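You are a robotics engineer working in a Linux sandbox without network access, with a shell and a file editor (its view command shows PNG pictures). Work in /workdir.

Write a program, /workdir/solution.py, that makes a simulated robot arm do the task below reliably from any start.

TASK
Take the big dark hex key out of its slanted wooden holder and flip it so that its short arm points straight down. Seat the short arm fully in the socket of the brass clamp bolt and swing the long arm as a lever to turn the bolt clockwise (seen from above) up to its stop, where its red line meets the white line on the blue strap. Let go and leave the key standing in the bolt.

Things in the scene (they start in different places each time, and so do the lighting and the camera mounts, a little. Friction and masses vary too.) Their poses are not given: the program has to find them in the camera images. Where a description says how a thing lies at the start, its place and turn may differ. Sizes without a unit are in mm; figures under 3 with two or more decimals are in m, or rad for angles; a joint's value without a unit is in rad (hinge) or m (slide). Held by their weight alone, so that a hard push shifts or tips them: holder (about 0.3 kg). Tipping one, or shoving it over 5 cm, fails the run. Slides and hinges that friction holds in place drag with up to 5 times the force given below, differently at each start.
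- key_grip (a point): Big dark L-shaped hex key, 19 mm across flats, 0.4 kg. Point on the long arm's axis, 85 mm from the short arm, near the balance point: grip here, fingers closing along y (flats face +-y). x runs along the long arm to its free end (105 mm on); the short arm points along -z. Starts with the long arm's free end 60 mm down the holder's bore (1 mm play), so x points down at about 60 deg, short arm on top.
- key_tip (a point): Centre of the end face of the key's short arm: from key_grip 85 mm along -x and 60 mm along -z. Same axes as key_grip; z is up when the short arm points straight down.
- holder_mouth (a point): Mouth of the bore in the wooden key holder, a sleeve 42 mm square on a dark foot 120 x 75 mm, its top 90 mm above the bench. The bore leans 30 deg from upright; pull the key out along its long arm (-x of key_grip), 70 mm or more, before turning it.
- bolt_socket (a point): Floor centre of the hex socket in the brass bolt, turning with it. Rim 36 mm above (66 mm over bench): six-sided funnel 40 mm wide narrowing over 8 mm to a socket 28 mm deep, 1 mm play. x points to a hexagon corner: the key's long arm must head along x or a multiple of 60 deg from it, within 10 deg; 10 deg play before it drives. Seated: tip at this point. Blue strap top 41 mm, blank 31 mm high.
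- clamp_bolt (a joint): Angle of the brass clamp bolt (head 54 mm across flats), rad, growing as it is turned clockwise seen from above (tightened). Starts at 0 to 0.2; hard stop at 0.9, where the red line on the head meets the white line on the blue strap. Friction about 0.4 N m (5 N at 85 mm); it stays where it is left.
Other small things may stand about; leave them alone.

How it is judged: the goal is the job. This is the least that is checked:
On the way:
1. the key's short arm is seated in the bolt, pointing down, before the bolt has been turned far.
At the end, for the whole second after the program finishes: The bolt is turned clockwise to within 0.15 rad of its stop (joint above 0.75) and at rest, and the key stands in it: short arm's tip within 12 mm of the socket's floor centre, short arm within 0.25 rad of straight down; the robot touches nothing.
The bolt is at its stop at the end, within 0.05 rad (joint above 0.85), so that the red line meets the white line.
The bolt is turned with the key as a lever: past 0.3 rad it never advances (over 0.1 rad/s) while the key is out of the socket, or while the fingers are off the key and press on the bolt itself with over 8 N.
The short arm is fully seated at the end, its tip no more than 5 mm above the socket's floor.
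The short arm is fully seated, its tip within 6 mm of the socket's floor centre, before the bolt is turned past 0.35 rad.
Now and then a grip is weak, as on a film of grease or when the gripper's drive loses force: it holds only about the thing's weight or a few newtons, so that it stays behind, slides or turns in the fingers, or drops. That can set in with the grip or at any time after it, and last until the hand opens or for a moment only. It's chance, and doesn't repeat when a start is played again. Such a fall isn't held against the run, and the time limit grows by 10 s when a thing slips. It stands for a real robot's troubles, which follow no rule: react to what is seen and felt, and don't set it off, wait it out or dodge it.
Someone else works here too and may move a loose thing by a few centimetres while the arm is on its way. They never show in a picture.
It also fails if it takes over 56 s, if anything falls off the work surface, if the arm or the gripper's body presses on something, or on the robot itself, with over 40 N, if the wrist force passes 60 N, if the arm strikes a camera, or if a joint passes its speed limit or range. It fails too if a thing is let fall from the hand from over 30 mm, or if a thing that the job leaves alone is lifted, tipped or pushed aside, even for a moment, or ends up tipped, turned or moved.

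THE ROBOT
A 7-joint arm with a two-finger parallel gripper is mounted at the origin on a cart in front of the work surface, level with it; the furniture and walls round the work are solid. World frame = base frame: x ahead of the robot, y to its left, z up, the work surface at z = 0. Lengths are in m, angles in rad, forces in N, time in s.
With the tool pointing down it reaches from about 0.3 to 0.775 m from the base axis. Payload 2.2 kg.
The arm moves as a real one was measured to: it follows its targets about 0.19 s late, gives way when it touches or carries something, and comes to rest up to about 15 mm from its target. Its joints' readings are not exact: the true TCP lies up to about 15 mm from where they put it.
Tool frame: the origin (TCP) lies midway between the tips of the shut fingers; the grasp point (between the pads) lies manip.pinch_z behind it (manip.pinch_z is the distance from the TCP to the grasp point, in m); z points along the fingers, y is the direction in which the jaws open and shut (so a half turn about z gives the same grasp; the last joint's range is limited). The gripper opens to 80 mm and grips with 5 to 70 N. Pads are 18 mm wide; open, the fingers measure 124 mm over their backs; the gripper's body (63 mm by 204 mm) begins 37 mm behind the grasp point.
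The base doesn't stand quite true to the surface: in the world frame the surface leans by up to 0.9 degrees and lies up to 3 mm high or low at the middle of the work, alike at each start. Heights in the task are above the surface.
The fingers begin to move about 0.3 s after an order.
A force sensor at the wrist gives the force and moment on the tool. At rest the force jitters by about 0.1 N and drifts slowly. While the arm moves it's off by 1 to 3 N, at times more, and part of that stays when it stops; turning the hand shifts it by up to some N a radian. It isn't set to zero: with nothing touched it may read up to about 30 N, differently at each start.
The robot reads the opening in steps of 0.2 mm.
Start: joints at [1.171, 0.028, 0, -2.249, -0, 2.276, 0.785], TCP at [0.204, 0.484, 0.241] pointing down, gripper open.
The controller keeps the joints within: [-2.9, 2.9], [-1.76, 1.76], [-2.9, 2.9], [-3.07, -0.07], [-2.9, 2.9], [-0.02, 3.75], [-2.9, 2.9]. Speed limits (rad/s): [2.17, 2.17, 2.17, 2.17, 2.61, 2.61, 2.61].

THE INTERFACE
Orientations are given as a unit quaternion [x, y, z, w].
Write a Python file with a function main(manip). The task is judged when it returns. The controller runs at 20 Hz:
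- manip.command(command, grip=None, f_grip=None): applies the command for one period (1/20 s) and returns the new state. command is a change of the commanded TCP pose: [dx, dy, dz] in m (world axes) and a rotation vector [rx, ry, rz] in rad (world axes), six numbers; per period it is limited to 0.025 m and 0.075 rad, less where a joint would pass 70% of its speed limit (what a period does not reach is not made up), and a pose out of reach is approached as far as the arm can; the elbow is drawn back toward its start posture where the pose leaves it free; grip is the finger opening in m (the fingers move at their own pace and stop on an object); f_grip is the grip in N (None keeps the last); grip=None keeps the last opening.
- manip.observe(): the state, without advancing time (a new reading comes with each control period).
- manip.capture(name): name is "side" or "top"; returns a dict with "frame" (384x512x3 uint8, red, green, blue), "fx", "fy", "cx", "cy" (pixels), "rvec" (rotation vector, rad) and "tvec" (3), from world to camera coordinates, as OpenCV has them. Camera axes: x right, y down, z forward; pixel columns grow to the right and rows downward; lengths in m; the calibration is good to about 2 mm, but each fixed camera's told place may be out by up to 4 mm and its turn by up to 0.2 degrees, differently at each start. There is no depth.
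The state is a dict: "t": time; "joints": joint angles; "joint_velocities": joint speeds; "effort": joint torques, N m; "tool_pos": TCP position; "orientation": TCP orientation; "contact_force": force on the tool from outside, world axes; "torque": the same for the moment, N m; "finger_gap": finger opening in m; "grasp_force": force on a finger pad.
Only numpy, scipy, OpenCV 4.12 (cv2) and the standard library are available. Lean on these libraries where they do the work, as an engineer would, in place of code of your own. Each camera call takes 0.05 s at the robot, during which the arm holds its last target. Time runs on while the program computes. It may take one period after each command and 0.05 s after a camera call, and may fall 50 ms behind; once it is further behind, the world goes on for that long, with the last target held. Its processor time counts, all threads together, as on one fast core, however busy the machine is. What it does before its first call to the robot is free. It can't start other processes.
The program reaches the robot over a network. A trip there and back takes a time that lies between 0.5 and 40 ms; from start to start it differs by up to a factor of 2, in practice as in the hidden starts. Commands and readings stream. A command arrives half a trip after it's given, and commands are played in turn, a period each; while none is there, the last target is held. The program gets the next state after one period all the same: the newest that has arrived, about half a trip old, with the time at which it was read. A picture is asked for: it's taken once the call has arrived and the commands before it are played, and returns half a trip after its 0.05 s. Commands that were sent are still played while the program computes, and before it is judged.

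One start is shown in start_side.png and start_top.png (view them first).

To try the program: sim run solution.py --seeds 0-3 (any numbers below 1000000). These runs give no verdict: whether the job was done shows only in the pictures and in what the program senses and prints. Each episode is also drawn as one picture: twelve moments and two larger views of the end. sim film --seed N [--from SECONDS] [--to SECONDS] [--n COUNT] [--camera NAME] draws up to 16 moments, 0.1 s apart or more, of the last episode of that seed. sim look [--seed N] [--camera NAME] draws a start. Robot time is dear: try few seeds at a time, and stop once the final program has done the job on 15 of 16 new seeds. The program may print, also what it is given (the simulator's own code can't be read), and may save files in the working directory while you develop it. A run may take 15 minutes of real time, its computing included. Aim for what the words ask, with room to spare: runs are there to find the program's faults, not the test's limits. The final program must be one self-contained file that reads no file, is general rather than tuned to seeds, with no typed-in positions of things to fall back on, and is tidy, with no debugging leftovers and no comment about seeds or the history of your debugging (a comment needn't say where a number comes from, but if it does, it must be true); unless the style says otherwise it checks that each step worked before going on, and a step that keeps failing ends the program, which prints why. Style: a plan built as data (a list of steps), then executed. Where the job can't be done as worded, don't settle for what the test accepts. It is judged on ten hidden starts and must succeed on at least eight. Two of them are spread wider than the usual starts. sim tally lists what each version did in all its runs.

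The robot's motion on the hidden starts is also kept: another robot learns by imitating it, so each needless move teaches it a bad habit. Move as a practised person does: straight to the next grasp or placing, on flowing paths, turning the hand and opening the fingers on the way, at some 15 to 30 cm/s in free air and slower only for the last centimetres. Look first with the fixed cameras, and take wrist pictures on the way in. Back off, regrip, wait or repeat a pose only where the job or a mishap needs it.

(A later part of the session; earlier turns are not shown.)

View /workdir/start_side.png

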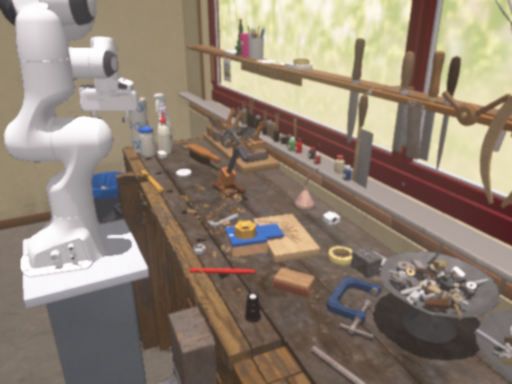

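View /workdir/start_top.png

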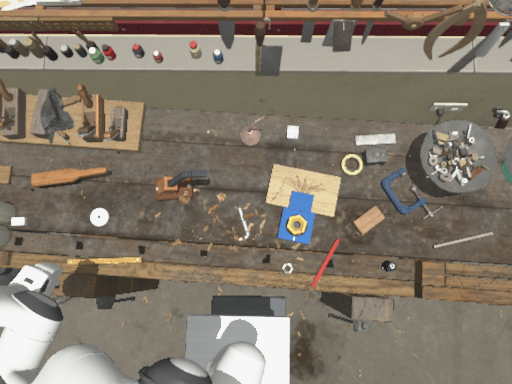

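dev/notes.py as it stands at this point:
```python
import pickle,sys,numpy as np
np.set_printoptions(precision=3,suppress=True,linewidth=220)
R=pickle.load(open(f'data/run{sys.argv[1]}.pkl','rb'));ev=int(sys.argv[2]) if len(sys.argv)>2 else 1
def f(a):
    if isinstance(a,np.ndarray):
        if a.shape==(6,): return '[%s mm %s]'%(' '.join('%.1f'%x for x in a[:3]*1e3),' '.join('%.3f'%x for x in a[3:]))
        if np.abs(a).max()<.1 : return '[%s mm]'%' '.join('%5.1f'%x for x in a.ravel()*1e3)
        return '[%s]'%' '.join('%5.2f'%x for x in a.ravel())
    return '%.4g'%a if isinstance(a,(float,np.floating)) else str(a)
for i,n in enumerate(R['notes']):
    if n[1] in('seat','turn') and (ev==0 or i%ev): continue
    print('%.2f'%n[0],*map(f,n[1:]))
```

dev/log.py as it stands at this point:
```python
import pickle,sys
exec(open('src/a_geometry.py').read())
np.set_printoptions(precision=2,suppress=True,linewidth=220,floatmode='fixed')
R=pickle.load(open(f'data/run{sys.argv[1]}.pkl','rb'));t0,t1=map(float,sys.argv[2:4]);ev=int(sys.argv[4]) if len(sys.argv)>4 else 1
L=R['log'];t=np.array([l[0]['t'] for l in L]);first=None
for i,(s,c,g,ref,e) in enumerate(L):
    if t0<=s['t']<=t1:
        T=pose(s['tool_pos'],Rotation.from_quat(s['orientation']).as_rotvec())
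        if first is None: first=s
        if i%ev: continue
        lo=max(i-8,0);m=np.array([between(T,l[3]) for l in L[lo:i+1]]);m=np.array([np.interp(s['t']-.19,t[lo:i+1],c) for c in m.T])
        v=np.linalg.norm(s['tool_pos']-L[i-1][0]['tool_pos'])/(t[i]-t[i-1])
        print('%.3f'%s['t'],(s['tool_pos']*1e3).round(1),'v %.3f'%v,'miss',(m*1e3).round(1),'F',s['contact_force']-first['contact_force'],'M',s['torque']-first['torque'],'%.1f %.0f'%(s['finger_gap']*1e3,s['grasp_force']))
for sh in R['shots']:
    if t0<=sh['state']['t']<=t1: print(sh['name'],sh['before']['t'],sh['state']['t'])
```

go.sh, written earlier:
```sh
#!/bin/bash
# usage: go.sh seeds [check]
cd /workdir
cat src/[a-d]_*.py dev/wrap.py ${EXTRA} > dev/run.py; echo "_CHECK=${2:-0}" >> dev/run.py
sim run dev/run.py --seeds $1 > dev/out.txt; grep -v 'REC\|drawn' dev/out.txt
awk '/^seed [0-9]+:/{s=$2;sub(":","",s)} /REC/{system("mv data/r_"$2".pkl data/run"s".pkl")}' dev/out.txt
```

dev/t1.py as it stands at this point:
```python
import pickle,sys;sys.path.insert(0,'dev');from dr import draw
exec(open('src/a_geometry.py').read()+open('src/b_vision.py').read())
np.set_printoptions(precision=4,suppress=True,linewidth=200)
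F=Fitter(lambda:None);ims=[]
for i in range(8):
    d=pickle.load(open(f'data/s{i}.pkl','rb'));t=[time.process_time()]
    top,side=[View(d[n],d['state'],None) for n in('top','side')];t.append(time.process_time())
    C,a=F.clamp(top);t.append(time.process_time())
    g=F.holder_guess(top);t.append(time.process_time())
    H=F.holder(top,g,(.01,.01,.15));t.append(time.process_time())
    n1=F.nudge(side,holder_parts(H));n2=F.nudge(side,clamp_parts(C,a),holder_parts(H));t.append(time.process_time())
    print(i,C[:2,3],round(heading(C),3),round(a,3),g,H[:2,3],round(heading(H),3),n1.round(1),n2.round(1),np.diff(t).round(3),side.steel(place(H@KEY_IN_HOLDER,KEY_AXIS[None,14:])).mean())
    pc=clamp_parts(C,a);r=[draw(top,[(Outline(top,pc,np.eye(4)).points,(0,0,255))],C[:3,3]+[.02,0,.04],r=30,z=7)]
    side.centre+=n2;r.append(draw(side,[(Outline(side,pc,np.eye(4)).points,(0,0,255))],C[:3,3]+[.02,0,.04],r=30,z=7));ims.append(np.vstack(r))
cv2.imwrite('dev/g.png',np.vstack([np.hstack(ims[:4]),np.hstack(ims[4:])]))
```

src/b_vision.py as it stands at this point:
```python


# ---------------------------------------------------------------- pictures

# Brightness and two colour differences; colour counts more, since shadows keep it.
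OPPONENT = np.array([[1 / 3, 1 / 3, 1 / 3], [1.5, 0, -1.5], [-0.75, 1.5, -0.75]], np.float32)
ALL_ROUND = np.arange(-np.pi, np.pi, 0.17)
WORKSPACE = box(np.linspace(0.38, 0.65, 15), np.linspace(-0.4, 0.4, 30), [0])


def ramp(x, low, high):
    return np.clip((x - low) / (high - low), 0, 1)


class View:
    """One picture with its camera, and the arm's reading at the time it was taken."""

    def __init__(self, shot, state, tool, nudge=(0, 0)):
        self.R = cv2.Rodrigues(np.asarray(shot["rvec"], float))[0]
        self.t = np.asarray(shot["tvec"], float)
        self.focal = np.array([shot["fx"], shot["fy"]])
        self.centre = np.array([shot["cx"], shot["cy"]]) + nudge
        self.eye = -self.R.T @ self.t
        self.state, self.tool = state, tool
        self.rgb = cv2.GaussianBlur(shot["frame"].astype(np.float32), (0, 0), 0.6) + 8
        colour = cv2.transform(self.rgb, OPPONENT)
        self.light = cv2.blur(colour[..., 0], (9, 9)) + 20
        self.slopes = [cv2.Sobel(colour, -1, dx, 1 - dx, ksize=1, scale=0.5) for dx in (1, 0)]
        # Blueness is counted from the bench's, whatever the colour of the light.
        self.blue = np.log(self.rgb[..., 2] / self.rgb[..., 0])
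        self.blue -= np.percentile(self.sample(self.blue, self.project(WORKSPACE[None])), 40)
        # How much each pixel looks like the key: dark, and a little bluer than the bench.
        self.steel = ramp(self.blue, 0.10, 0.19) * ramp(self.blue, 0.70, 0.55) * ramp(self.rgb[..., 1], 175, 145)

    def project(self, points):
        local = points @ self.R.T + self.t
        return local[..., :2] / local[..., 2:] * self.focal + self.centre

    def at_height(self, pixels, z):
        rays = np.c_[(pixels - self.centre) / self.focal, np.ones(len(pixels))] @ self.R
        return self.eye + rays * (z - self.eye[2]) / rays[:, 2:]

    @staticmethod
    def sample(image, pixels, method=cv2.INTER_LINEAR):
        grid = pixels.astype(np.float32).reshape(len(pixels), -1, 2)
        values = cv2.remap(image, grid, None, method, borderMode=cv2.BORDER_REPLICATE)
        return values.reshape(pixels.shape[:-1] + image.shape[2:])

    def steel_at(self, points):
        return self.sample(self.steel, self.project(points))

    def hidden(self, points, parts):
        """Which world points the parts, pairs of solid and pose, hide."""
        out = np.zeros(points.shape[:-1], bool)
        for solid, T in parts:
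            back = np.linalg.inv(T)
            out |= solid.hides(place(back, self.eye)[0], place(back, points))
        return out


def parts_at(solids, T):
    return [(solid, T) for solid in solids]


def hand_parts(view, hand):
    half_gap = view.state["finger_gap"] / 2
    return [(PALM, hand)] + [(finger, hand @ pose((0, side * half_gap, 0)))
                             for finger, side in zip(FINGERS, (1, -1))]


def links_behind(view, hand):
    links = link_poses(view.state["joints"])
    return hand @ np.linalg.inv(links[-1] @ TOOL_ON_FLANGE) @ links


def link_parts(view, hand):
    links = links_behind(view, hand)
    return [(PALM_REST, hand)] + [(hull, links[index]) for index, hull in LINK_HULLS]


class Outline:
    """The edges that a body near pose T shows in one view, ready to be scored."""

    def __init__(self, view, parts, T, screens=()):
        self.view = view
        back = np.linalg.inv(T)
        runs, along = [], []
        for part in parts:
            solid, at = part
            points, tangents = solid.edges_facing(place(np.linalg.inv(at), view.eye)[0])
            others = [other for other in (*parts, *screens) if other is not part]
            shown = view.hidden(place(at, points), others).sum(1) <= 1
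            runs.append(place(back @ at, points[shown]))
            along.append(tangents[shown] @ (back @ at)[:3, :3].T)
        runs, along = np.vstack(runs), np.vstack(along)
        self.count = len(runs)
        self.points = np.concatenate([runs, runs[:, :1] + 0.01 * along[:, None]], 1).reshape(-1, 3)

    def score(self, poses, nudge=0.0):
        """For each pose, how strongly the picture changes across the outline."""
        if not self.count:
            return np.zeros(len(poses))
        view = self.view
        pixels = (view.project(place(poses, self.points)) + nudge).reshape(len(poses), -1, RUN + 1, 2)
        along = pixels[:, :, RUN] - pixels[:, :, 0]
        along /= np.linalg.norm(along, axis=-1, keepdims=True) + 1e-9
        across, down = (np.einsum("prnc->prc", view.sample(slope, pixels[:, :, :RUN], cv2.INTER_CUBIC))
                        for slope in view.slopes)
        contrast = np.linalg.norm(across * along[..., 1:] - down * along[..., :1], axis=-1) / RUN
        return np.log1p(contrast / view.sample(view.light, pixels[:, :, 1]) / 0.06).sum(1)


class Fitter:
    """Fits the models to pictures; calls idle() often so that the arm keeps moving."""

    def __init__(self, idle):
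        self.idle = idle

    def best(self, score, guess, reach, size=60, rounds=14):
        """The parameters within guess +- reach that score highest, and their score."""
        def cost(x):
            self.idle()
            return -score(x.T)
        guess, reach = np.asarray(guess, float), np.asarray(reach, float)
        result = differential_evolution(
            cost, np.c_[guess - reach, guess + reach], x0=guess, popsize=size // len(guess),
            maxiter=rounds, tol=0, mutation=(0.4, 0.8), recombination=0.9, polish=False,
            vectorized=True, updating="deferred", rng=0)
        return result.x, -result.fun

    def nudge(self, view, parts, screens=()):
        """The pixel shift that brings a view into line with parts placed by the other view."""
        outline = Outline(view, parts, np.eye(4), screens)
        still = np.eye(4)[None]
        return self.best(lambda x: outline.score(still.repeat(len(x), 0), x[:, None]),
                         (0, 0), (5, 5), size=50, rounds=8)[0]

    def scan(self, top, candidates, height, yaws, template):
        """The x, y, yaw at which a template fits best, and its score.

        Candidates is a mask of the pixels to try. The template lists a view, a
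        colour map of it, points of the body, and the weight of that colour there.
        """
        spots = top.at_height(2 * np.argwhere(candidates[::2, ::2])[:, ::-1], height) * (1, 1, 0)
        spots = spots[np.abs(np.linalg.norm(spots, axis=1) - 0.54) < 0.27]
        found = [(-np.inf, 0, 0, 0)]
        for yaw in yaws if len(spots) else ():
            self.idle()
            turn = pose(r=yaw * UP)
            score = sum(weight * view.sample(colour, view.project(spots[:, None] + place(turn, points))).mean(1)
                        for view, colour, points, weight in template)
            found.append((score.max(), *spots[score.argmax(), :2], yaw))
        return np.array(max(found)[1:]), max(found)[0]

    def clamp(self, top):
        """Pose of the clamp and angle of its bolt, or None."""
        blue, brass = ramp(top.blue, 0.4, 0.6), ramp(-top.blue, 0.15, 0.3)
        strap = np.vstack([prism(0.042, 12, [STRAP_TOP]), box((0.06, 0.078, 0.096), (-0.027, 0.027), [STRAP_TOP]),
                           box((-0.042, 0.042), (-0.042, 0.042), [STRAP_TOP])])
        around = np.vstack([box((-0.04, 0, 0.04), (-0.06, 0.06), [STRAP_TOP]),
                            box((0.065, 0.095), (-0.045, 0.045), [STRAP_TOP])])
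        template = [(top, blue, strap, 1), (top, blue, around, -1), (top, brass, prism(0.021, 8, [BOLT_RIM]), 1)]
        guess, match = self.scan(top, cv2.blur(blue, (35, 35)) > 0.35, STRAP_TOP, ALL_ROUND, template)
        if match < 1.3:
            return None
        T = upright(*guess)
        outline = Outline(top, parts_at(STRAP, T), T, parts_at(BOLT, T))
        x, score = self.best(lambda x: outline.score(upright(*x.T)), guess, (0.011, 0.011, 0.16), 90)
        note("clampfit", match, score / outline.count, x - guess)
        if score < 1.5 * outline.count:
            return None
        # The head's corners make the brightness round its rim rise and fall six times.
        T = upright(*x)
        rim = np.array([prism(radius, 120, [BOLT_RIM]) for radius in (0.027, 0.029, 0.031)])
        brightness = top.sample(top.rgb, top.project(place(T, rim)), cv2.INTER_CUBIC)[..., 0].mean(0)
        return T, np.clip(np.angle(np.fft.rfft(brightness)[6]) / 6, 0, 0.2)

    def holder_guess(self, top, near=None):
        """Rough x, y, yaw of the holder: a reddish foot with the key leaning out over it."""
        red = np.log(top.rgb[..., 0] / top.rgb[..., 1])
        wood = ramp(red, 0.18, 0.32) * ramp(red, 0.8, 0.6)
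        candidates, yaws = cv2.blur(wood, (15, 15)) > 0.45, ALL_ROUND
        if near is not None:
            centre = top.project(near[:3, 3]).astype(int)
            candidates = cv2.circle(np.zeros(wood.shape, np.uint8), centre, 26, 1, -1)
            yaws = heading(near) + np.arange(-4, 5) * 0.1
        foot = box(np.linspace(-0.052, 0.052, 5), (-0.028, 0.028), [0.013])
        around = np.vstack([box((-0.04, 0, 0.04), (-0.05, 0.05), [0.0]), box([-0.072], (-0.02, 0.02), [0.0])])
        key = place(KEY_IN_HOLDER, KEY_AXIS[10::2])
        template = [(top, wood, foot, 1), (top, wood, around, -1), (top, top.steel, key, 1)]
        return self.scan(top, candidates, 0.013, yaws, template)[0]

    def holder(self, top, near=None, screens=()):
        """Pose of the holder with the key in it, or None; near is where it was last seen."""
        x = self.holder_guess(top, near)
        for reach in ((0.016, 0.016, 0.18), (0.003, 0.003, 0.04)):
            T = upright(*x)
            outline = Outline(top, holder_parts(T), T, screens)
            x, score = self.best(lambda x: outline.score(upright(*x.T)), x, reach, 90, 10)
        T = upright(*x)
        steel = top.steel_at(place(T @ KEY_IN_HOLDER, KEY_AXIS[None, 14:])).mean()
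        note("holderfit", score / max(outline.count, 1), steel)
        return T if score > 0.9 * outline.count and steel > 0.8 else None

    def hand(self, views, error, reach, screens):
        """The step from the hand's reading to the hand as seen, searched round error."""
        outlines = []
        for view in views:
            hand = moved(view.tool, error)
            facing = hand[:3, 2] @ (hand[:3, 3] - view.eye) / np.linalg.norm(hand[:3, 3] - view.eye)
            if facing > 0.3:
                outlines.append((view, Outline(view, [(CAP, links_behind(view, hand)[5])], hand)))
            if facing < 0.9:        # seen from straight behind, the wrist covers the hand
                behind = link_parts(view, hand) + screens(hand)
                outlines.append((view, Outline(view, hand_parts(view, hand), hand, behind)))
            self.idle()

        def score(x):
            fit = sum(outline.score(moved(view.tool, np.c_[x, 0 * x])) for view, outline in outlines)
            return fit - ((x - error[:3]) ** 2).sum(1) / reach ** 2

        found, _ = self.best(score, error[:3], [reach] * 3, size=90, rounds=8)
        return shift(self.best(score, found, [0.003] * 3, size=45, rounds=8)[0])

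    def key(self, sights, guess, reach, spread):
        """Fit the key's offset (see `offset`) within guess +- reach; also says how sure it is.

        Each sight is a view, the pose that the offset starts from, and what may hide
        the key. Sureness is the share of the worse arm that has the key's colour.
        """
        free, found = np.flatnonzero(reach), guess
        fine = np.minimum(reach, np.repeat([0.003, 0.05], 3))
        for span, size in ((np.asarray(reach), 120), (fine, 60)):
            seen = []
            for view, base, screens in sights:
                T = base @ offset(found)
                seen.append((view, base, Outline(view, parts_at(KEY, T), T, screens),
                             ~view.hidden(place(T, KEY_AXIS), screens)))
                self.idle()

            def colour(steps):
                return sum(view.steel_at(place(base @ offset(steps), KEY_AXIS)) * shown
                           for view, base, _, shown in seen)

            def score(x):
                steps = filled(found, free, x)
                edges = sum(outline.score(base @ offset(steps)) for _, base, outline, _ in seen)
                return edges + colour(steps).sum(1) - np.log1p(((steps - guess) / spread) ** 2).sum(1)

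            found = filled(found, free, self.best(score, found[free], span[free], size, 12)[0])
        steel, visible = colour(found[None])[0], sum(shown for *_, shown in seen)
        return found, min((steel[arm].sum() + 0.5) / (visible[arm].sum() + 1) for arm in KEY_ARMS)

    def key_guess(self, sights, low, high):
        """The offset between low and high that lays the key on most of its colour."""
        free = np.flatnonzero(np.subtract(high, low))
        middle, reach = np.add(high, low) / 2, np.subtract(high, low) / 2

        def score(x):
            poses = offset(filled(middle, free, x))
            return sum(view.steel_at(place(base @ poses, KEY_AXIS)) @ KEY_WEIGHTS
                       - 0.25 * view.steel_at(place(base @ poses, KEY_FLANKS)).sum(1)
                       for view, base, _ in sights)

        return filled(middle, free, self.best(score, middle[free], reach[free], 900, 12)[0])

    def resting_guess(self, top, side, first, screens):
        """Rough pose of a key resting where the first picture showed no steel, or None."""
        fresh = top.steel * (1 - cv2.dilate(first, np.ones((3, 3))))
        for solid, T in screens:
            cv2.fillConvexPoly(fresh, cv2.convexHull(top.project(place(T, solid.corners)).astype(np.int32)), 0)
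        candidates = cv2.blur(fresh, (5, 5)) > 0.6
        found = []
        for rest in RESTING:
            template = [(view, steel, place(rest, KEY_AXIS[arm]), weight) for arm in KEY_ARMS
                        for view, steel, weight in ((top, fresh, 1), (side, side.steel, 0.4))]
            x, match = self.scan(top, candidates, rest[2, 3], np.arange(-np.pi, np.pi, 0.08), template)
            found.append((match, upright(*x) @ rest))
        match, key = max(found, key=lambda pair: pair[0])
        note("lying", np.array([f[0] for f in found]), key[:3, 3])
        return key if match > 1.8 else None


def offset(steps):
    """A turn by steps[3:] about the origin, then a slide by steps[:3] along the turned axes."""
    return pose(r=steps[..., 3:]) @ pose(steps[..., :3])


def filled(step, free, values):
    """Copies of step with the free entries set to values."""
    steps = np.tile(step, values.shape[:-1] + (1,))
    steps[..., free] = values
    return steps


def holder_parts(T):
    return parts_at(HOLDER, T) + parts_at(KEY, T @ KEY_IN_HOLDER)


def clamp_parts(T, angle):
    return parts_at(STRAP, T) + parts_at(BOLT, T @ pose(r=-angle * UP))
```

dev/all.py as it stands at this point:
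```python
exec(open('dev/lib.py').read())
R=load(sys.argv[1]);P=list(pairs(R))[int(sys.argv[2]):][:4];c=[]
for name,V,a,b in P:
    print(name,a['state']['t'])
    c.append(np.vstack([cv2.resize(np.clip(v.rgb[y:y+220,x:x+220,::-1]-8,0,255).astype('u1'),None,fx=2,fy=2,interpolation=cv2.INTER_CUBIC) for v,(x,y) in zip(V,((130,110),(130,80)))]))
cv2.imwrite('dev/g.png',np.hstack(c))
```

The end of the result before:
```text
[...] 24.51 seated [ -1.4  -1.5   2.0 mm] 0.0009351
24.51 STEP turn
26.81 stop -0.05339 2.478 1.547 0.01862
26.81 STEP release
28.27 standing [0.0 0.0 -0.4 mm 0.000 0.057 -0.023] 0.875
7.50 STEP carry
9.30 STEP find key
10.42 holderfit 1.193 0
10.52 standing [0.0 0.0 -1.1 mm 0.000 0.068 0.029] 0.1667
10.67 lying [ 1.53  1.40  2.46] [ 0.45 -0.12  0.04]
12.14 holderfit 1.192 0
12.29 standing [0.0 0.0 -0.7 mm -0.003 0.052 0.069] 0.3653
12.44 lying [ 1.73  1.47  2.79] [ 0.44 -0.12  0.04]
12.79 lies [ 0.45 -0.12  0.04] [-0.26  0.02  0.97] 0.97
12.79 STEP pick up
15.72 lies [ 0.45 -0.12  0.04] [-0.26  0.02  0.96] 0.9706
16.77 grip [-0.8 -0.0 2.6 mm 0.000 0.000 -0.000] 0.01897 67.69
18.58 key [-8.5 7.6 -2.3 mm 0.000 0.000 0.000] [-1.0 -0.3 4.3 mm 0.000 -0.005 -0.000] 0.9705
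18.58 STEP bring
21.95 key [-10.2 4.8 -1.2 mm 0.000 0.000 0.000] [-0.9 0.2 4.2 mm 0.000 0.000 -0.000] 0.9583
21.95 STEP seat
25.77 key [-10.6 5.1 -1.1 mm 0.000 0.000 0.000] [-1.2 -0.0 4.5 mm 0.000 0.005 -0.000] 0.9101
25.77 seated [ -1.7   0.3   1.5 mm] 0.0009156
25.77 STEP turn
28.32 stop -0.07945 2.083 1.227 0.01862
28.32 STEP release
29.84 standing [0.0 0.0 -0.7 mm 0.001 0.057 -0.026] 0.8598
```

```bash
cd /workdir; python3 - <<'E'
b=open('src/b_vision.py').read()
b=b.replace('''        return found, min((steel[arm].sum() + 0.5) / (visible[arm].sum() + 1) for arm in KEY_ARMS)
''','''        overall = steel.sum() / (visible.sum() + 1)     # stands in for an arm that hardly shows
        return found, min((steel[arm].sum() + 2 * overall) / (visible[arm].sum() + 2) for arm in KEY_ARMS)
''')
open('src/b_vision.py','w').write(b)
E
cat > dev/movefake.py <<'E'
_sv = Job.survey
def _survey(j):
    _sv(j); j.holder = moved(j.holder, np.array([0.028, -0.028, 0, 0, 0, 0.15]))
PLAN[0] = PLAN[0]._replace(action=_survey)
E
dev/go.sh 25 0 '("draw",0,None,None,5)'; python3 dev/notes.py 25 0 | sed -n '/STEP draw/,$p'
EXTRA=dev/movefake.py dev/go.sh 26 1 '("turn",0.6,None,None,5)'; python3 dev/notes.py 26 0 | sed -n '/STEP reach/,$p'; python3 dev/verify.py 26
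```

```text
seed 25: ran (31.62 s)
  peaks (forces smoothed over 0.04 s; joint_speed as a share of its limit): {'wrist_N': 6.16, 'joint_speed': 0.57}
  printed:
    seat: the key is in the socket, but not held fit for turning
    seat: the key is in the socket, but not held fit for turning
    regrip: the fingers did not close on the key's flats
    regrip: the key is not seen standing in the bolt
    pick up: the fingers hold something, but the key is not seen in them
    Giving up.
    t end 30.22
1 run
4.52 STEP draw
6.03 key [-9.9 -1.1 -5.2 mm 0.000 0.000 0.000] [0.4 -1.7 0.7 mm -0.000 -0.019 -0.000] 0.9552
6.03 STEP carry
8.23 key [-6.7 3.7 -2.8 mm 0.000 0.000 0.000] [-0.2 -0.2 1.5 mm -0.000 -0.008 -0.000] 0.9895
8.23 STEP seat
11.49 key [-7.5 3.9 -2.5 mm 0.000 0.000 0.000] [-3.4 -3.4 8.0 mm -0.000 0.161 -0.000] 0.9628
11.49 seated [  1.1  -2.5   9.1 mm] 0.0248
11.49 STEP regrip
12.45 standing [0.0 0.0 -0.2 mm -0.002 0.054 -0.141] 0.945
13.45 grip [-0.8 0.0 -1.7 mm -0.000 -0.000 0.000] 0.01844 63.71
13.75 STEP seat
14.91 narrow [-1.8 -0.3 6.9 mm -0.000 -0.001 0.000] 0.7869
15.21 key [-7.4 3.8 -2.8 mm 0.000 0.000 0.000] [-1.8 -0.3 6.9 mm -0.000 -0.001 0.000] 0.7869
15.21 seated [  1.1   1.2   2.8 mm] 0.008641
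15.21 STEP regrip
16.17 standing [0.0 0.0 -0.2 mm 0.005 0.054 -0.260] 0.7426
17.52 grip [-0.9 0.0 0.4 mm -0.000 -0.002 0.000] 0.002864 0
18.27 STEP regrip
18.77 standing [0.0 0.0 -3.2 mm -0.000 0.059 0.105] 0.3416
18.77 STEP find key
19.23 holderfit 1.005 0
19.33 standing [0.0 0.0 0.1 mm 0.003 0.036 0.195] 0.3019
19.38 lying [ 1.11  1.27  1.26] [ 0.20  0.70  0.01]
20.94 holderfit 0.7652 0.82
21.09 standing [0.0 0.0 -0.2 mm -0.000 0.050 0.119] 0.2413
21.19 lying [ 1.36  1.99  2.21] [ 0.43 -0.11  0.04]
22.70 holderfit 1.004 0
22.85 standing [0.0 0.0 -6.7 mm 0.003 0.062 0.006] 0.3048
22.95 lying [ 1.50  2.16  2.41] [ 0.43 -0.11  0.04]
23.30 lies [ 0.44 -0.12  0.03] [-0.25 -0.10  0.96] 0.9039
23.30 STEP pick up
27.06 lies [ 0.45 -0.13  0.03] [-0.26 -0.10  0.96] 0.6735
28.06 grip [-1.9 0.0 1.2 mm -0.000 0.001 0.000] 0.02005 66.2
29.87 narrow [-3.6 0.2 0.8 mm -0.000 -0.014 0.000] 0.4503
30.22 key [-8.0 2.1 -3.1 mm 0.000 0.000 0.000] [-3.6 0.2 0.8 mm -0.000 -0.014 0.000] 0.4503
seed 26: ran (24.67 s)
  peaks (forces smoothed over 0.04 s; joint_speed as a share of its limit): {'wrist_N': 14.45, 'joint_speed': 0.52}
  printed:
    turn: the grip gave way, or the bolt stuck, before the stop was felt
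    Done: the bolt is at its stop and the key stands in it.
    t end 21.70
1 run
0.36 STEP reach
3.47 holderfit 1.335 1
3.47 holder [-28.1 28.1 0.0 mm 0.000 0.000 -0.147]
3.57 hand [-8.6 6.3 -8.8 mm 0.000 0.000 0.000]
3.57 STEP grip
5.17 grip [0.7 -0.0 1.7 mm -0.000 0.003 0.000] 0.01879 68.02
5.17 STEP draw
6.67 key [-9.4 5.6 -7.7 mm 0.000 0.000 0.000] [2.3 -0.3 1.7 mm -0.000 0.001 0.000] 0.9968
6.67 STEP carry
9.47 key [-8.7 6.5 -0.7 mm 0.000 0.000 0.000] [2.1 -0.1 3.7 mm -0.000 -0.018 0.000] 0.99
9.47 STEP seat
12.53 key [-8.6 6.6 -0.2 mm 0.000 0.000 0.000] [1.6 0.0 2.6 mm -0.000 -0.020 0.000] 0.9732
12.53 seated [  0.0  -0.0  -0.2 mm] 0.00133
12.53 STEP turn
15.23 STEP regrip
16.19 standing [0.0 0.0 -0.1 mm 0.002 0.055 0.233] 0.9789
17.44 grip [-1.1 -0.0 -0.2 mm -0.000 -0.001 -0.000] 0.01862 69.99
17.74 STEP seat
18.74 key [-8.6 6.9 -1.2 mm 0.000 0.000 0.000] [-1.9 -0.2 -1.5 mm -0.000 -0.005 -0.000] 0.9722
18.74 seated [ -0.5   0.6  -2.7 mm] 0.001757
18.74 STEP turn
20.14 stop -0.08055 2.137 1.107 0.01862
20.14 STEP release
21.70 standing [0.0 0.0 -0.2 mm 0.002 0.054 -0.016] 0.9846
26 red line at 0.914 (start 0.07) key sure 0.99 tip z -8.3 tilt 0.075 head-stop -0.003 holder moved by other [ -28.   28. -147.] by me [-0.  2.  7.] t 21.7
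```

```bash
cd /workdir; cat > dev/zoom.py <<'E'
exec(open('dev/lib.py').read())
R=load(sys.argv[1]);c=[]
for name,V,a,b in list(pairs(R))[int(sys.argv[2]):][:8]:
    print(name,a['state']['t']);v=V[1];sock=a['clamp'][:3,3]+.03*UP
    K=moved(v.tool,b['error'])@b['held']
    c.append(draw(v,[(Outline(v,parts_at(KEY,K),np.eye(4),clamp_parts(a['clamp'],.1)).points,(0,255,0))] if name in('carry','seat','line up') else [],sock+[-.02,.03,.05],r=44,z=5))
while len(c)%4:c.append(0*c[0])
cv2.imwrite('dev/g.png',np.vstack([np.hstack(c[i:i+4]) for i in range(0,len(c),4)]))
E
python3 dev/zoom.py 25 3; python3 dev/log.py 25 9.5 18 3
```

View /workdir/dev/g.png

```text
carry 7.925
seat 11.1833
regrip 12.1417
seat 14.6
regrip 15.8583
regrip 18.4667
find key 18.975
find key 20.7333
9.633 [ 395.60 -166.50  115.80] v 0.028 miss [-2.60  1.30 -0.80  0.20 -0.70 -0.30] F [-0.10 -0.39  0.66] M [0.02 0.02 0.01] 19.0 5
9.783 [ 395.50 -166.20  111.60] v 0.028 miss [-2.50  1.00 -1.50 -1.50 -1.30  1.30] F [-0.95  0.72  1.82] M [ 0.26  0.31 -0.01] 19.0 5
9.933 [ 394.70 -164.40  107.30] v 0.033 miss [-2.00 -0.80 -2.10 -4.20 -1.80  1.20] F [-0.30  0.77  2.23] M [ 0.30  0.28 -0.01] 19.0 5
10.083 [ 393.50 -163.10  102.90] v 0.029 miss [-1.70 -1.70 -1.70 -4.20 -1.30  0.50] F [-0.72  1.40  2.14] M [ 0.29  0.21 -0.01] 19.0 5
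10.233 [ 392.80 -162.10   99.10] v 0.026 miss [-1.60 -1.80 -1.60 -4.10 -1.00  0.20] F [-1.08  1.08  1.91] M [ 0.27  0.21 -0.00] 19.0 5
10.383 [ 392.30 -161.20   95.10] v 0.028 miss [-1.70 -1.50 -1.60 -3.60 -0.60  0.30] F [-0.03  0.58  1.66] M [ 0.25  0.19 -0.02] 19.0 5
10.533 [ 391.70 -160.40   90.90] v 0.030 miss [-1.70 -1.30 -1.50 -2.80 -0.10  0.30] F [-1.18  0.25  1.62] M [ 0.22  0.16 -0.01] 19.0 5
10.683 [ 390.90 -159.90   86.30] v 0.031 miss [-1.30 -0.90 -1.20 -1.30  0.90 -0.10] F [-0.63  0.77  1.28] M [0.21 0.09 0.01] 19.0 5
10.833 [ 390.20 -159.50   81.90] v 0.030 miss [-1.50 -1.00 -1.00  0.10  2.30 -1.40] F [0.44 0.73 2.74] M [ 0.20 -0.00  0.02] 19.0 5
10.983 [ 389.70 -159.20   77.70] v 0.027 miss [-1.50 -0.80 -0.90  1.10  3.00 -2.30] F [0.01 0.43 1.54] M [ 0.19 -0.04  0.02] 19.0 5
11.133 [ 389.60 -158.60   73.90] v 0.026 miss [-1.30 -0.70 -0.60  1.30  2.70 -2.70] F [0.64 1.09 1.07] M [ 0.20 -0.06  0.02] 19.0 5
11.392 [ 388.80 -158.30   69.40] v 0.002 miss [ 0.30 -0.40  2.50 -0.30 -0.60 -0.60] F [0.75 0.56 0.89] M [ 0.12 -0.03  0.01] 19.0 5
11.542 [ 389.10 -158.30   69.50] v 0.002 miss [ 0.50 -0.30  4.40 -1.90 -0.70  0.90] F [0.30 0.18 1.76] M [0.10 0.02 0.01] 19.0 5
11.692 [ 389.20 -158.20   68.80] v 0.009 miss [ 0.30 -0.40  4.20 -2.90  0.30  1.60] F [0.91 0.54 2.59] M [ 0.11 -0.04  0.02] 18.6 70
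11.842 [ 389.60 -157.30   68.00] v 0.007 miss [-0.60 -1.00  1.40 -2.70  2.30  0.10] F [0.61 1.17 3.18] M [0.12 0.02 0.01] 18.6 70
11.992 [ 389.60 -157.60   67.90] v 0.008 miss [-0.60 -0.80  1.50 -4.10  3.30  1.80] F [0.85 0.16 4.51] M [ 0.18  0.06 -0.00] 24.7 0
12.192 [ 389.00 -159.10   67.90] v 0.006 miss [-0.10  0.70  1.60 -5.90  4.30  7.10] F [ 0.45 -0.06  3.66] M [0.16 0.08 0.01] 44.2 0
12.400 [ 389.20 -159.00   67.90] v 0.004 miss [-0.20  0.60  1.60 -7.30  5.10  7.70] F [ 0.68 -0.60  3.50] M [0.17 0.08 0.01] 59.4 0
12.550 [ 389.40 -158.50   67.90] v 0.003 miss [-0.40  0.10  1.60 -7.10  5.40  4.20] F [ 0.50 -0.42  4.28] M [0.19 0.08 0.02] 60.0 0
12.700 [ 390.90 -158.50   68.20] v 0.019 miss [-1.20  0.10  1.60  0.20  1.40 14.70] F [ 0.43 -0.71  3.44] M [0.18 0.10 0.02] 60.0 0
12.850 [ 396.10 -159.20   71.50] v 0.051 miss [-1.30  0.00  1.20  3.20 -0.50 11.50] F [ 1.35 -1.07  4.41] M [0.21 0.10 0.01] 53.9 0
13.000 [ 402.20 -160.40   76.40] v 0.048 miss [-0.50  0.30  0.00  0.70 -0.50 -0.00] F [ 0.53 -0.89  3.37] M [0.23 0.14 0.02] 40.3 0
13.150 [ 405.30 -160.60   79.50] v 0.021 miss [ 0.30 -0.10 -1.00 -2.30 -0.30 -8.20] F [ 0.57 -0.31  3.33] M [0.24 0.12 0.00] 38.1 0
13.300 [ 406.20 -159.90   80.20] v 0.006 miss [-0.50 -0.80 -1.60 -1.40 -0.60 -1.60] F [ 0.26 -0.07  4.58] M [0.30 0.24 0.03] 27.2 0
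13.450 [ 406.80 -159.70   80.30] v 0.004 miss [-1.10 -1.00 -1.70  0.30 -0.00  1.90] F [-0.18 -0.61  2.75] M [ 0.11  0.21 -0.05] 18.4 64
13.600 [ 406.80 -159.80   80.60] v 0.004 miss [-1.10 -0.80 -1.90 -1.20 -0.10  4.30] F [-0.30 -0.13  0.30] M [ 0.06  0.15 -0.02] 18.4 64
13.750 [ 405.90 -160.60   82.70] v 0.023 miss [ 0.70 -0.00 -0.80 -3.60 -5.80 -2.80] F [0.77 1.64 0.24] M [ 0.36 -0.02  0.02] 18.4 64
13.900 [ 405.90 -161.70   85.20] v 0.008 miss [ 0.30 -0.70 -0.30 12.90 -4.90 -8.30] F [-1.12  2.28  0.33] M [0.51 0.29 0.00] 18.4 64
14.050 [ 405.50 -161.10   84.20] v 0.011 miss [  0.70  -0.30  -2.60  12.80  -5.50 -10.50] F [-0.30  0.34  0.14] M [0.10 0.03 0.00] 18.4 64
14.200 [ 405.20 -160.50   81.90] v 0.020 miss [ -0.10   1.40  -4.80  10.30  -4.80 -12.30] F [0.50 1.22 1.57] M [0.18 0.08 0.00] 18.4 64
14.350 [ 406.00 -160.20   79.70] v 0.004 miss [-1.40  1.60 -7.60  8.40 -0.40 -8.10] F [-1.74  0.57  7.92] M [0.44 0.62 0.06] 18.4 65
14.500 [ 406.00 -160.20   79.70] v 0.000 miss [ -1.60   2.40 -11.40   5.70   1.80  -5.70] F [-1.74  0.54  9.07] M [0.48 0.66 0.08] 18.4 65
14.758 [ 406.00 -160.30   79.70] v 0.000 miss [-4.30  3.40 -9.70  4.60  2.90 -5.00] F [-1.79  0.66  9.78] M [0.52 0.66 0.10] 18.4 65
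14.908 [ 406.10 -160.20   79.70] v 0.003 miss [-4.10  3.40 -9.70  4.10  3.80 -6.90] F [-1.89  0.63  9.50] M [0.49 0.69 0.11] 18.4 65
15.058 [ 407.10 -160.20   79.80] v 0.009 miss [ -3.20   3.60  -9.80   2.50   8.40 -14.60] F [-0.95  0.42  7.38] M [0.39 0.61 0.11] 18.4 65
15.208 [ 408.90 -160.10   79.90] v 0.009 miss [ -1.00   3.90  -9.90   3.80  11.80 -35.50] F [-1.28 -0.22  7.53] M [0.28 0.57 0.09] 18.4 65
15.358 [ 409.30 -160.10   79.90] v 0.001 miss [ -1.10   3.90  -9.90   4.00  12.40 -33.80] F [-1.25  0.82  7.08] M [0.41 0.52 0.08] 18.4 65
15.508 [ 409.30 -160.10   79.90] v 0.001 miss [-0.40  0.00 -0.10 -0.60  1.30  3.80] F [-1.44  0.69  6.72] M [0.39 0.58 0.09] 18.4 65
15.658 [ 409.40 -160.00   80.00] v 0.003 miss [-0.50 -0.10 -0.10 -1.30  1.80  3.20] F [0.57 0.16 5.52] M [0.29 0.10 0.01] 20.8 1
15.808 [ 409.50 -160.00   80.00] v 0.003 miss [-0.50 -0.10 -0.10 -1.70  2.70  2.10] F [ 0.06 -0.16  4.18] M [0.16 0.14 0.02] 34.2 0
16.067 [ 409.30 -160.50   80.00] v 0.001 miss [-0.40  0.40 -0.20 -2.40  3.30  2.60] F [0.38 0.23 3.80] M [0.15 0.16 0.01] 58.2 0
16.217 [ 409.40 -160.30   80.10] v 0.002 miss [-0.50  0.20 -0.20 -2.70  3.50  2.40] F [0.55 0.04 3.92] M [0.15 0.15 0.02] 60.0 0
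16.367 [ 409.60 -160.10   80.10] v 0.003 miss [-0.60 -0.10 -0.20 -2.50  2.80  5.20] F [-0.00  0.39  3.46] M [0.16 0.18 0.03] 60.0 0
16.517 [ 411.50 -160.50   80.40] v 0.018 miss [-0.30  0.20 -0.70 -0.00  1.60  9.00] F [0.07 0.08 3.97] M [0.18 0.16 0.02] 60.0 0
16.667 [ 414.70 -161.60   80.60] v 0.025 miss [ 1.30  0.90 -1.10  1.00  1.60  4.50] F [-0.05  0.41  4.21] M [0.19 0.18 0.02] 53.9 0
16.817 [ 419.70 -161.60   80.50] v 0.037 miss [ 2.20  0.50 -1.20  0.80  1.60 -2.90] F [-1.97 -0.86  4.61] M [0.11 0.46 0.09] 40.3 1
16.967 [ 424.70 -160.80   80.10] v 0.033 miss [  2.10  -0.70  -1.00  -0.00   0.60 -10.70] F [ 1.41 -0.51  3.65] M [0.24 0.20 0.02] 38.1 0
17.117 [ 428.00 -160.10   79.50] v 0.016 miss [  1.20  -1.60  -0.50  -0.10  -1.50 -13.60] F [0.26 0.72 3.36] M [0.27 0.19 0.02] 37.9 0
17.267 [ 429.10 -160.50   78.90] v 0.007 miss [ 0.20 -1.20  0.00  1.00 -2.90 -4.80] F [ 0.37 -0.58  3.50] M [0.24 0.20 0.02] 27.2 0
17.417 [ 429.50 -160.80   78.60] v 0.003 miss [-0.30 -0.90  0.40  1.60 -3.00 -0.30] F [ 0.08 -0.25  3.71] M [0.24 0.20 0.03] 12.4 0
17.567 [ 429.70 -161.00   78.50] v 0.001 miss [-0.50 -0.70  0.40  2.20 -2.80  1.20] F [ 0.22 -0.25  4.15] M [0.25 0.20 0.03] 1.1 0
17.717 [ 429.70 -161.10   78.50] v 0.001 miss [-0.40 -0.50  0.40  3.10 -3.50  2.00] F [ 0.60 -0.15  3.88] M [0.25 0.20 0.02] 0.5 0
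17.867 [ 429.70 -161.00   78.30] v 0.002 miss [-0.10  0.10  0.20  2.40 -2.50  1.80] F [ 0.24 -0.14  4.18] M [0.26 0.20 0.03] 0.5 0
top 11.1333 11.1833
side 11.2333 11.2917
top 12.0917 12.1417
side 12.1917 12.25
top 14.55 14.6
side 14.65 14.7083
top 15.8083 15.8583
side 15.9083 15.9667
```

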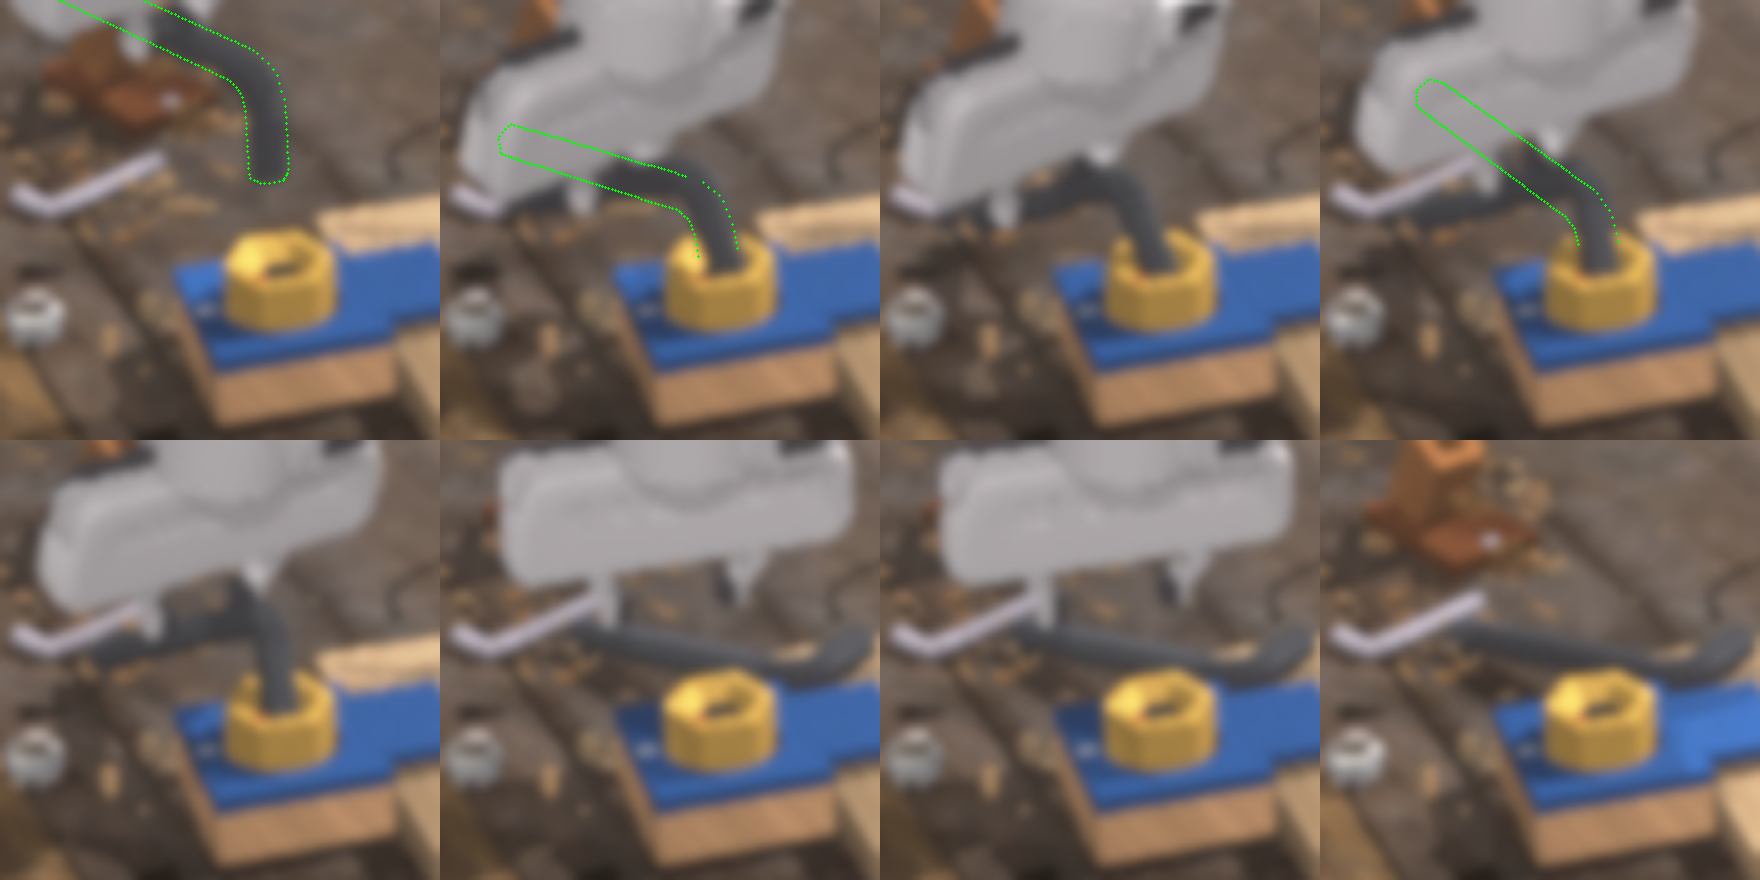

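```bash
cd /workdir; python3 - <<'E'
b=open('src/b_vision.py').read()
i=b.index("    def key(self");j=b.index("    def key_guess")
b=b[:i]+'''    def key(self, sights, guess, reach, spread):
        """Fit the key's offset (see `offset`), starting within guess +- reach.

        Each sight is a view, the pose that the offset starts from, and what may hide
        the key. The search moves on as long as it ends far from its middle.
        """
        free, found = np.flatnonzero(reach), guess
        reach = np.asarray(reach)[free]
        fine = np.minimum(reach, np.where(free < 3, 0.003, 0.05))
        span = reach
        for _ in range(6):
            seen = []
            for view, base, screens in sights:
                T = base @ offset(found)
                seen.append((view, base, Outline(view, parts_at(KEY, T), T, screens),
                             ~view.hidden(place(T, KEY_AXIS), screens)))
                self.idle()

            def edges(steps):
                return sum(outline.score(base @ offset(steps)) for _, base, outline, _ in seen)

            def colour(steps):
                return sum(view.steel_at(place(base @ offset(steps), KEY_AXIS)) * shown
                           for view, base, _, shown in seen)

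            def score(x):
                steps = filled(found, free, x)
                return edges(steps) + colour(steps).sum(1) - np.log1p(((steps - guess) / spread) ** 2).sum(1)

            middle = found[free]
            found = filled(found, free, self.best(score, middle, span, 60 if span is fine else 120, 12)[0])
            if span is fine:
                break
            if np.all(np.abs(found[free] - middle) < 0.5 * reach):
                span = fine
        steel, visible = colour(found[None])[0], sum(shown for *_, shown in seen)
        overall = steel.sum() / (visible.sum() + 1)     # stands in for an arm that hardly shows
        return KeyFit(found, min((steel[arm].sum() + 2 * overall) / (visible[arm].sum() + 2) for arm in KEY_ARMS),
                      edges(found[None])[0] / (1 + sum(outline.count for _, _, outline, _ in seen)))

'''+b[j:]
b=b.replace('''class Fitter:''','''# The key's offset, the share of its worse arm that has its colour, and the mean score of its edges.
KeyFit = namedtuple("KeyFit", "offset colour edges")


class Fitter:''')
open('src/b_vision.py','w').write(b)
E
cat > dev/t5.py <<'E'
exec(open('dev/lib.py').read())
G=pose(r=(np.pi, 0, 0)) @ pose(r=(0, HAND_TILT, 0)) @ pose((0, 0, .0088))
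fm=lambda r:'%s %.2f %.2f'%((r.offset*1e3).round().astype(int).tolist(),r.colour,r.edges)
for sd in sys.argv[1:]:
  for name,V,a,b in pairs(load(sd)):
    if name in('survey','reach'):continue
    def scr(v):
        H=moved(v.tool,b['error']);return hand_parts(v,H)+link_parts(v,H)+clamp_parts(a['clamp'],a['angle'])+parts_at(HOLDER,a['holder'])
    t=time.process_time()
    if name in('draw','carry','seat','line up'):
        S=[(v,moved(v.tool,b['error'])@np.linalg.inv(G),scr(v)) for v in V];r=F.key(S,np.zeros(6),*ON_FLATS);t=time.process_time()-t
        w=F.key(S,F.key_guess(S,*SLIP_RANGE),ON_FLATS.reach,5*np.array(ON_FLATS.spread));print(sd,name,fm(r),'%.2fs'%t,'| wide',fm(w))
    elif name in('release','regrip','find key'):
        c=heading(a['clamp'])-a['angle'];lev=LEVER_HEADING+wrap(c-LEVER_HEADING,np.pi/3)-(name=='release')*(.9-a['angle'])
        r=F.key([(v,pose(a['clamp'][:3,3]+.03*UP,lev*UP),scr(v)) for v in V],SAGGING,*STANDING);print(sd,name,'standing',fm(r))
E
OMP_NUM_THREADS=1 python3 dev/t5.py 25 8 9 10 11 12 13 14 15 16 17 20 21 26
```

```text
25 draw [1, -2, 1, 0, -17, 0] 0.95 1.04 0.17s | wide [2, -2, 1, 0, -30, 0] 0.96 1.04
25 carry [0, 0, 1, 0, 8, 0] 0.99 1.05 0.06s | wide [-1, 1, 1, 0, 33, 0] 0.99 1.05
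25 seat [-1, 0, 1, 0, 463, 0] 0.94 1.24 0.18s | wide [-3, 0, 1, 0, 462, 0] 0.95 1.32
25 regrip standing [85, 0, 60, -1, 54, -139] 0.94 0.94
25 seat [-1, 0, 7, 0, 2, 0] 0.78 0.82 0.08s | wide [-46, 2, 14, 0, -17, 0] 0.20 0.89
25 regrip standing [85, 0, 61, 3, 53, 3] 0.70 0.68
25 regrip standing [85, 0, 57, 0, 59, -31] 0.32 0.84
25 find key standing [85, 0, 57, 0, 58, -34] 0.31 0.82
25 find key standing [85, 0, 59, 1, 85, 269] 0.31 0.84
25 find key standing [85, 0, 60, -1, 51, -29] 0.26 0.84
8 draw [0, -1, 2, 0, -3, 0] 1.00 1.14 0.10s | wide [1, -2, 3, 0, -18, 0] 1.00 1.15
8 carry [1, 0, 2, 0, -6, 0] 0.99 1.26 0.06s | wide [2, 0, 2, 0, -8, 0] 0.99 1.27
8 seat [0, 0, 1, 0, 2, 0] 0.97 1.16 0.05s | wide [-28, 2, 5, 0, -87, 0] 0.16 1.18
8 release standing [85, 0, 60, 2, 58, -18] 0.98 1.31
8 release standing [85, 0, 59, 3, 60, -18] 0.98 1.29
9 draw [-3, -1, 1, 0, -12, 0] 1.00 1.14 0.09s | wide [-3, -2, 1, 0, -23, 0] 1.00 1.14
9 carry [-1, 0, -1, 0, -9, 0] 1.00 1.39 0.08s | wide [0, -2, -2, 0, -18, 0] 1.00 1.43
9 seat [-2, 0, 1, 0, -1, 0] 0.97 1.25 0.07s | wide [-2, 0, 1, 0, -2, 0] 0.97 1.25
9 release standing [85, 0, 61, 3, 53, -41] 0.94 1.21
9 release standing [85, 0, 62, 2, 52, -37] 0.95 1.22
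10 draw [-2, -1, 0, 0, -16, 0] 1.00 1.16 0.15s | wide [-3, -2, 0, 0, -25, 0] 1.00 1.16
10 carry [-1, 0, 1, 0, 4, 0] 0.99 1.26 0.07s | wide [1, -2, 0, 0, 2, 0] 0.98 1.26
10 seat [-2, 0, 0, 0, -9, 0] 0.99 1.08 0.06s | wide [0, -1, 2, 0, 14, 0] 0.94 1.21
10 release standing [85, 0, 59, 1, 59, -24] 0.99 0.99
10 release standing [85, 0, 59, 1, 57, -25] 0.99 1.00
11 draw [-2, 0, -1, 0, -11, 0] 1.00 1.07 0.09s | wide [-3, 0, 0, 0, -23, 0] 1.00 1.06
11 carry [1, 0, -1, 0, -10, 0] 1.00 1.24 0.07s | wide [1, 0, -1, 0, -15, 0] 1.00 1.24
11 seat [0, 0, -2, 0, -13, 0] 0.94 1.22 0.06s | wide [-1, 0, -3, 0, -35, 0] 0.98 1.25
11 release standing [85, 0, 60, 4, 59, -28] 0.99 1.12
11 release standing [85, 0, 60, 3, 58, -29] 0.99 1.13
12 draw [-2, -2, 0, 0, -19, 0] 1.00 1.41 0.13s | wide [-10, -1, -1, 0, -46, 0] 1.00 1.38
12 carry [1, 0, 0, 0, 6, 0] 1.00 1.54 0.07s | wide [1, 0, 0, 0, 20, 0] 1.00 1.54
12 seat [-1, 0, 1, 0, -10, 0] 0.94 1.40 0.05s | wide [-3, -1, 0, 0, -60, 0] 0.85 1.41
12 release standing [85, 0, 59, 2, 59, -11] 0.75 1.46
12 release standing [85, 0, 59, 2, 59, -12] 0.76 1.48
13 draw [1, 0, 1, 0, -2, 0] 1.00 1.12 0.09s | wide [3, -1, 2, 0, -4, 0] 1.00 1.13
13 carry [1, 0, 1, 0, -15, 0] 0.99 1.34 0.06s | wide [3, -2, 1, 0, -26, 0] 0.99 1.36
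13 seat [0, 0, 1, 0, -7, 0] 0.95 1.42 0.05s | wide [2, -1, 1, 0, -8, 0] 0.96 1.41
13 release standing [85, 0, 60, 1, 60, -31] 0.98 1.41
13 release standing [85, 0, 60, 1, 57, -32] 0.98 1.42
14 draw [-1, -1, 1, 0, -18, 0] 0.99 1.22 0.09s | wide [-2, -2, 2, 0, -28, 0] 1.00 1.22
14 carry [-1, 0, 0, 0, -20, 0] 0.99 1.42 0.07s | wide [-1, -1, 0, 0, -29, 0] 1.00 1.43
14 seat [0, 0, 0, 0, -14, 0] 0.98 1.23 0.06s | wide [-1, 0, 0, 0, -21, 0] 0.98 1.25
14 release standing [85, 0, 60, 3, 58, -40] 0.99 1.18
14 release standing [85, 0, 60, 4, 55, -39] 0.99 1.20
15 draw [-1, 0, 1, 0, -12, 0] 0.97 1.26 0.09s | wide [-2, 0, 2, 0, -19, 0] 0.97 1.26
15 carry [0, 0, 2, 0, -3, 0] 0.99 1.48 0.05s | wide [3, -2, 1, 0, -15, 0] 0.99 1.49
15 seat [0, 0, 2, 0, 0, 0] 0.97 1.48 0.05s | wide [-81, 2, -15, 0, 1179, 0] 0.59 0.66
15 release standing [85, 0, 59, 2, 59, -30] 0.98 1.31
15 release standing [85, 0, 59, 1, 59, -29] 0.98 1.30
16 draw [-3, -1, 3, 0, -7, 0] 1.00 1.34 0.09s | wide [-3, -1, 3, 0, -10, 0] 1.00 1.34
16 carry [-1, 0, 0, 0, 6, 0] 1.00 1.56 0.06s | wide [-1, 0, 0, 0, 6, 0] 1.00 1.61
16 seat [-2, 0, 1, 0, 1, 0] 0.95 1.42 0.05s | wide [-3, 0, 3, 0, -9, 0] 0.97 1.47
16 release standing [85, 0, 60, 1, 53, -20] 0.95 1.34
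16 release standing [85, 0, 60, 1, 54, -20] 0.95 1.34
17 draw [-1, -1, 1, 0, -16, 0] 1.00 1.22 0.08s | wide [-2, -1, 2, 0, -28, 0] 1.00 1.23
17 carry [-1, 0, -1, 0, -2, 0] 1.00 1.47 0.07s | wide [-2, 0, 0, 0, -7, 0] 1.00 1.49
17 seat [-1, 0, 0, 0, 0, 0] 0.98 1.37 0.05s | wide [6, 0, 3, 0, 174, 0] 0.91 1.15
17 release standing [85, 0, 60, 2, 54, -19] 0.99 1.28
17 release standing [85, 0, 60, 0, 54, -20] 0.98 1.26
20 draw [30, 1, -1, 0, 5, 0] 0.27 0.80 0.30s | wide [73, -2, -1, 0, -15, 0] 0.99 1.02
20 draw [-21, 2, -4, 0, -1, 0] 0.51 0.75 0.21s | wide [75, -2, -1, 0, 30, 0] 0.99 1.12
20 draw [-3, -2, 5, 0, 2, 0] 0.99 1.18 0.15s | wide [-4, -2, 5, 0, 0, 0] 0.99 1.19
20 carry [-4, 0, 3, 0, 6, 0] 0.99 1.32 0.06s | wide [-4, -1, 4, 0, -2, 0] 0.99 1.33
20 seat [-3, 0, 3, 0, 2, 0] 0.98 1.33 0.05s | wide [-4, -1, 3, 0, 25, 0] 0.99 1.43
20 release standing [85, 0, 60, -1, 58, -14] 0.98 1.23
20 release standing [85, 0, 60, -1, 56, -13] 0.99 1.23
21 draw [0, 0, 0, 0, 2, 0] 1.00 1.18 0.09s | wide [0, 0, -2, 0, 22, 0] 0.97 1.17
21 carry [0, 0, 18, 0, 7, 0] 0.07 0.80 0.12s | wide [-61, 1, 22, 0, 840, 0] 0.94 0.75
21 find key standing [85, 0, 59, 0, 54, -100] 0.09 0.62
21 find key standing [85, 0, 59, 0, 57, -74] 0.25 0.70
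21 find key standing [85, 0, 60, 1, 58, -74] 0.26 0.71
21 find key standing [85, 0, 59, 2, 55, -74] 0.25 0.71
26 draw [1, 0, 1, 0, 1, 0] 1.00 1.23 0.08s | wide [9, -2, 2, 0, -40, 0] 1.00 1.25
26 carry [1, 0, 4, 0, -20, 0] 0.99 1.26 0.06s | wide [-60, 1, 15, 0, -294, 0] 0.20 0.78
26 seat [0, 0, 1, 0, -15, 0] 0.96 1.22 0.05s | wide [-23, 1, 4, 0, -78, 0] 0.35 1.23
26 regrip standing [85, 0, 60, 3, 54, 171] 0.07 0.80
26 seat [-1, 0, -1, 0, -3, 0] 0.97 0.96 0.05s | wide [46, -1, 7, 0, 436, 0] 0.99 1.18
26 release standing [85, 0, 60, 2, 54, -16] 0.98 1.20
26 release standing [85, 0, 60, 2, 54, -16] 0.98 1.21
26 release standing [85, 0, 60, 21, 54, -15] 0.99 1.32
```

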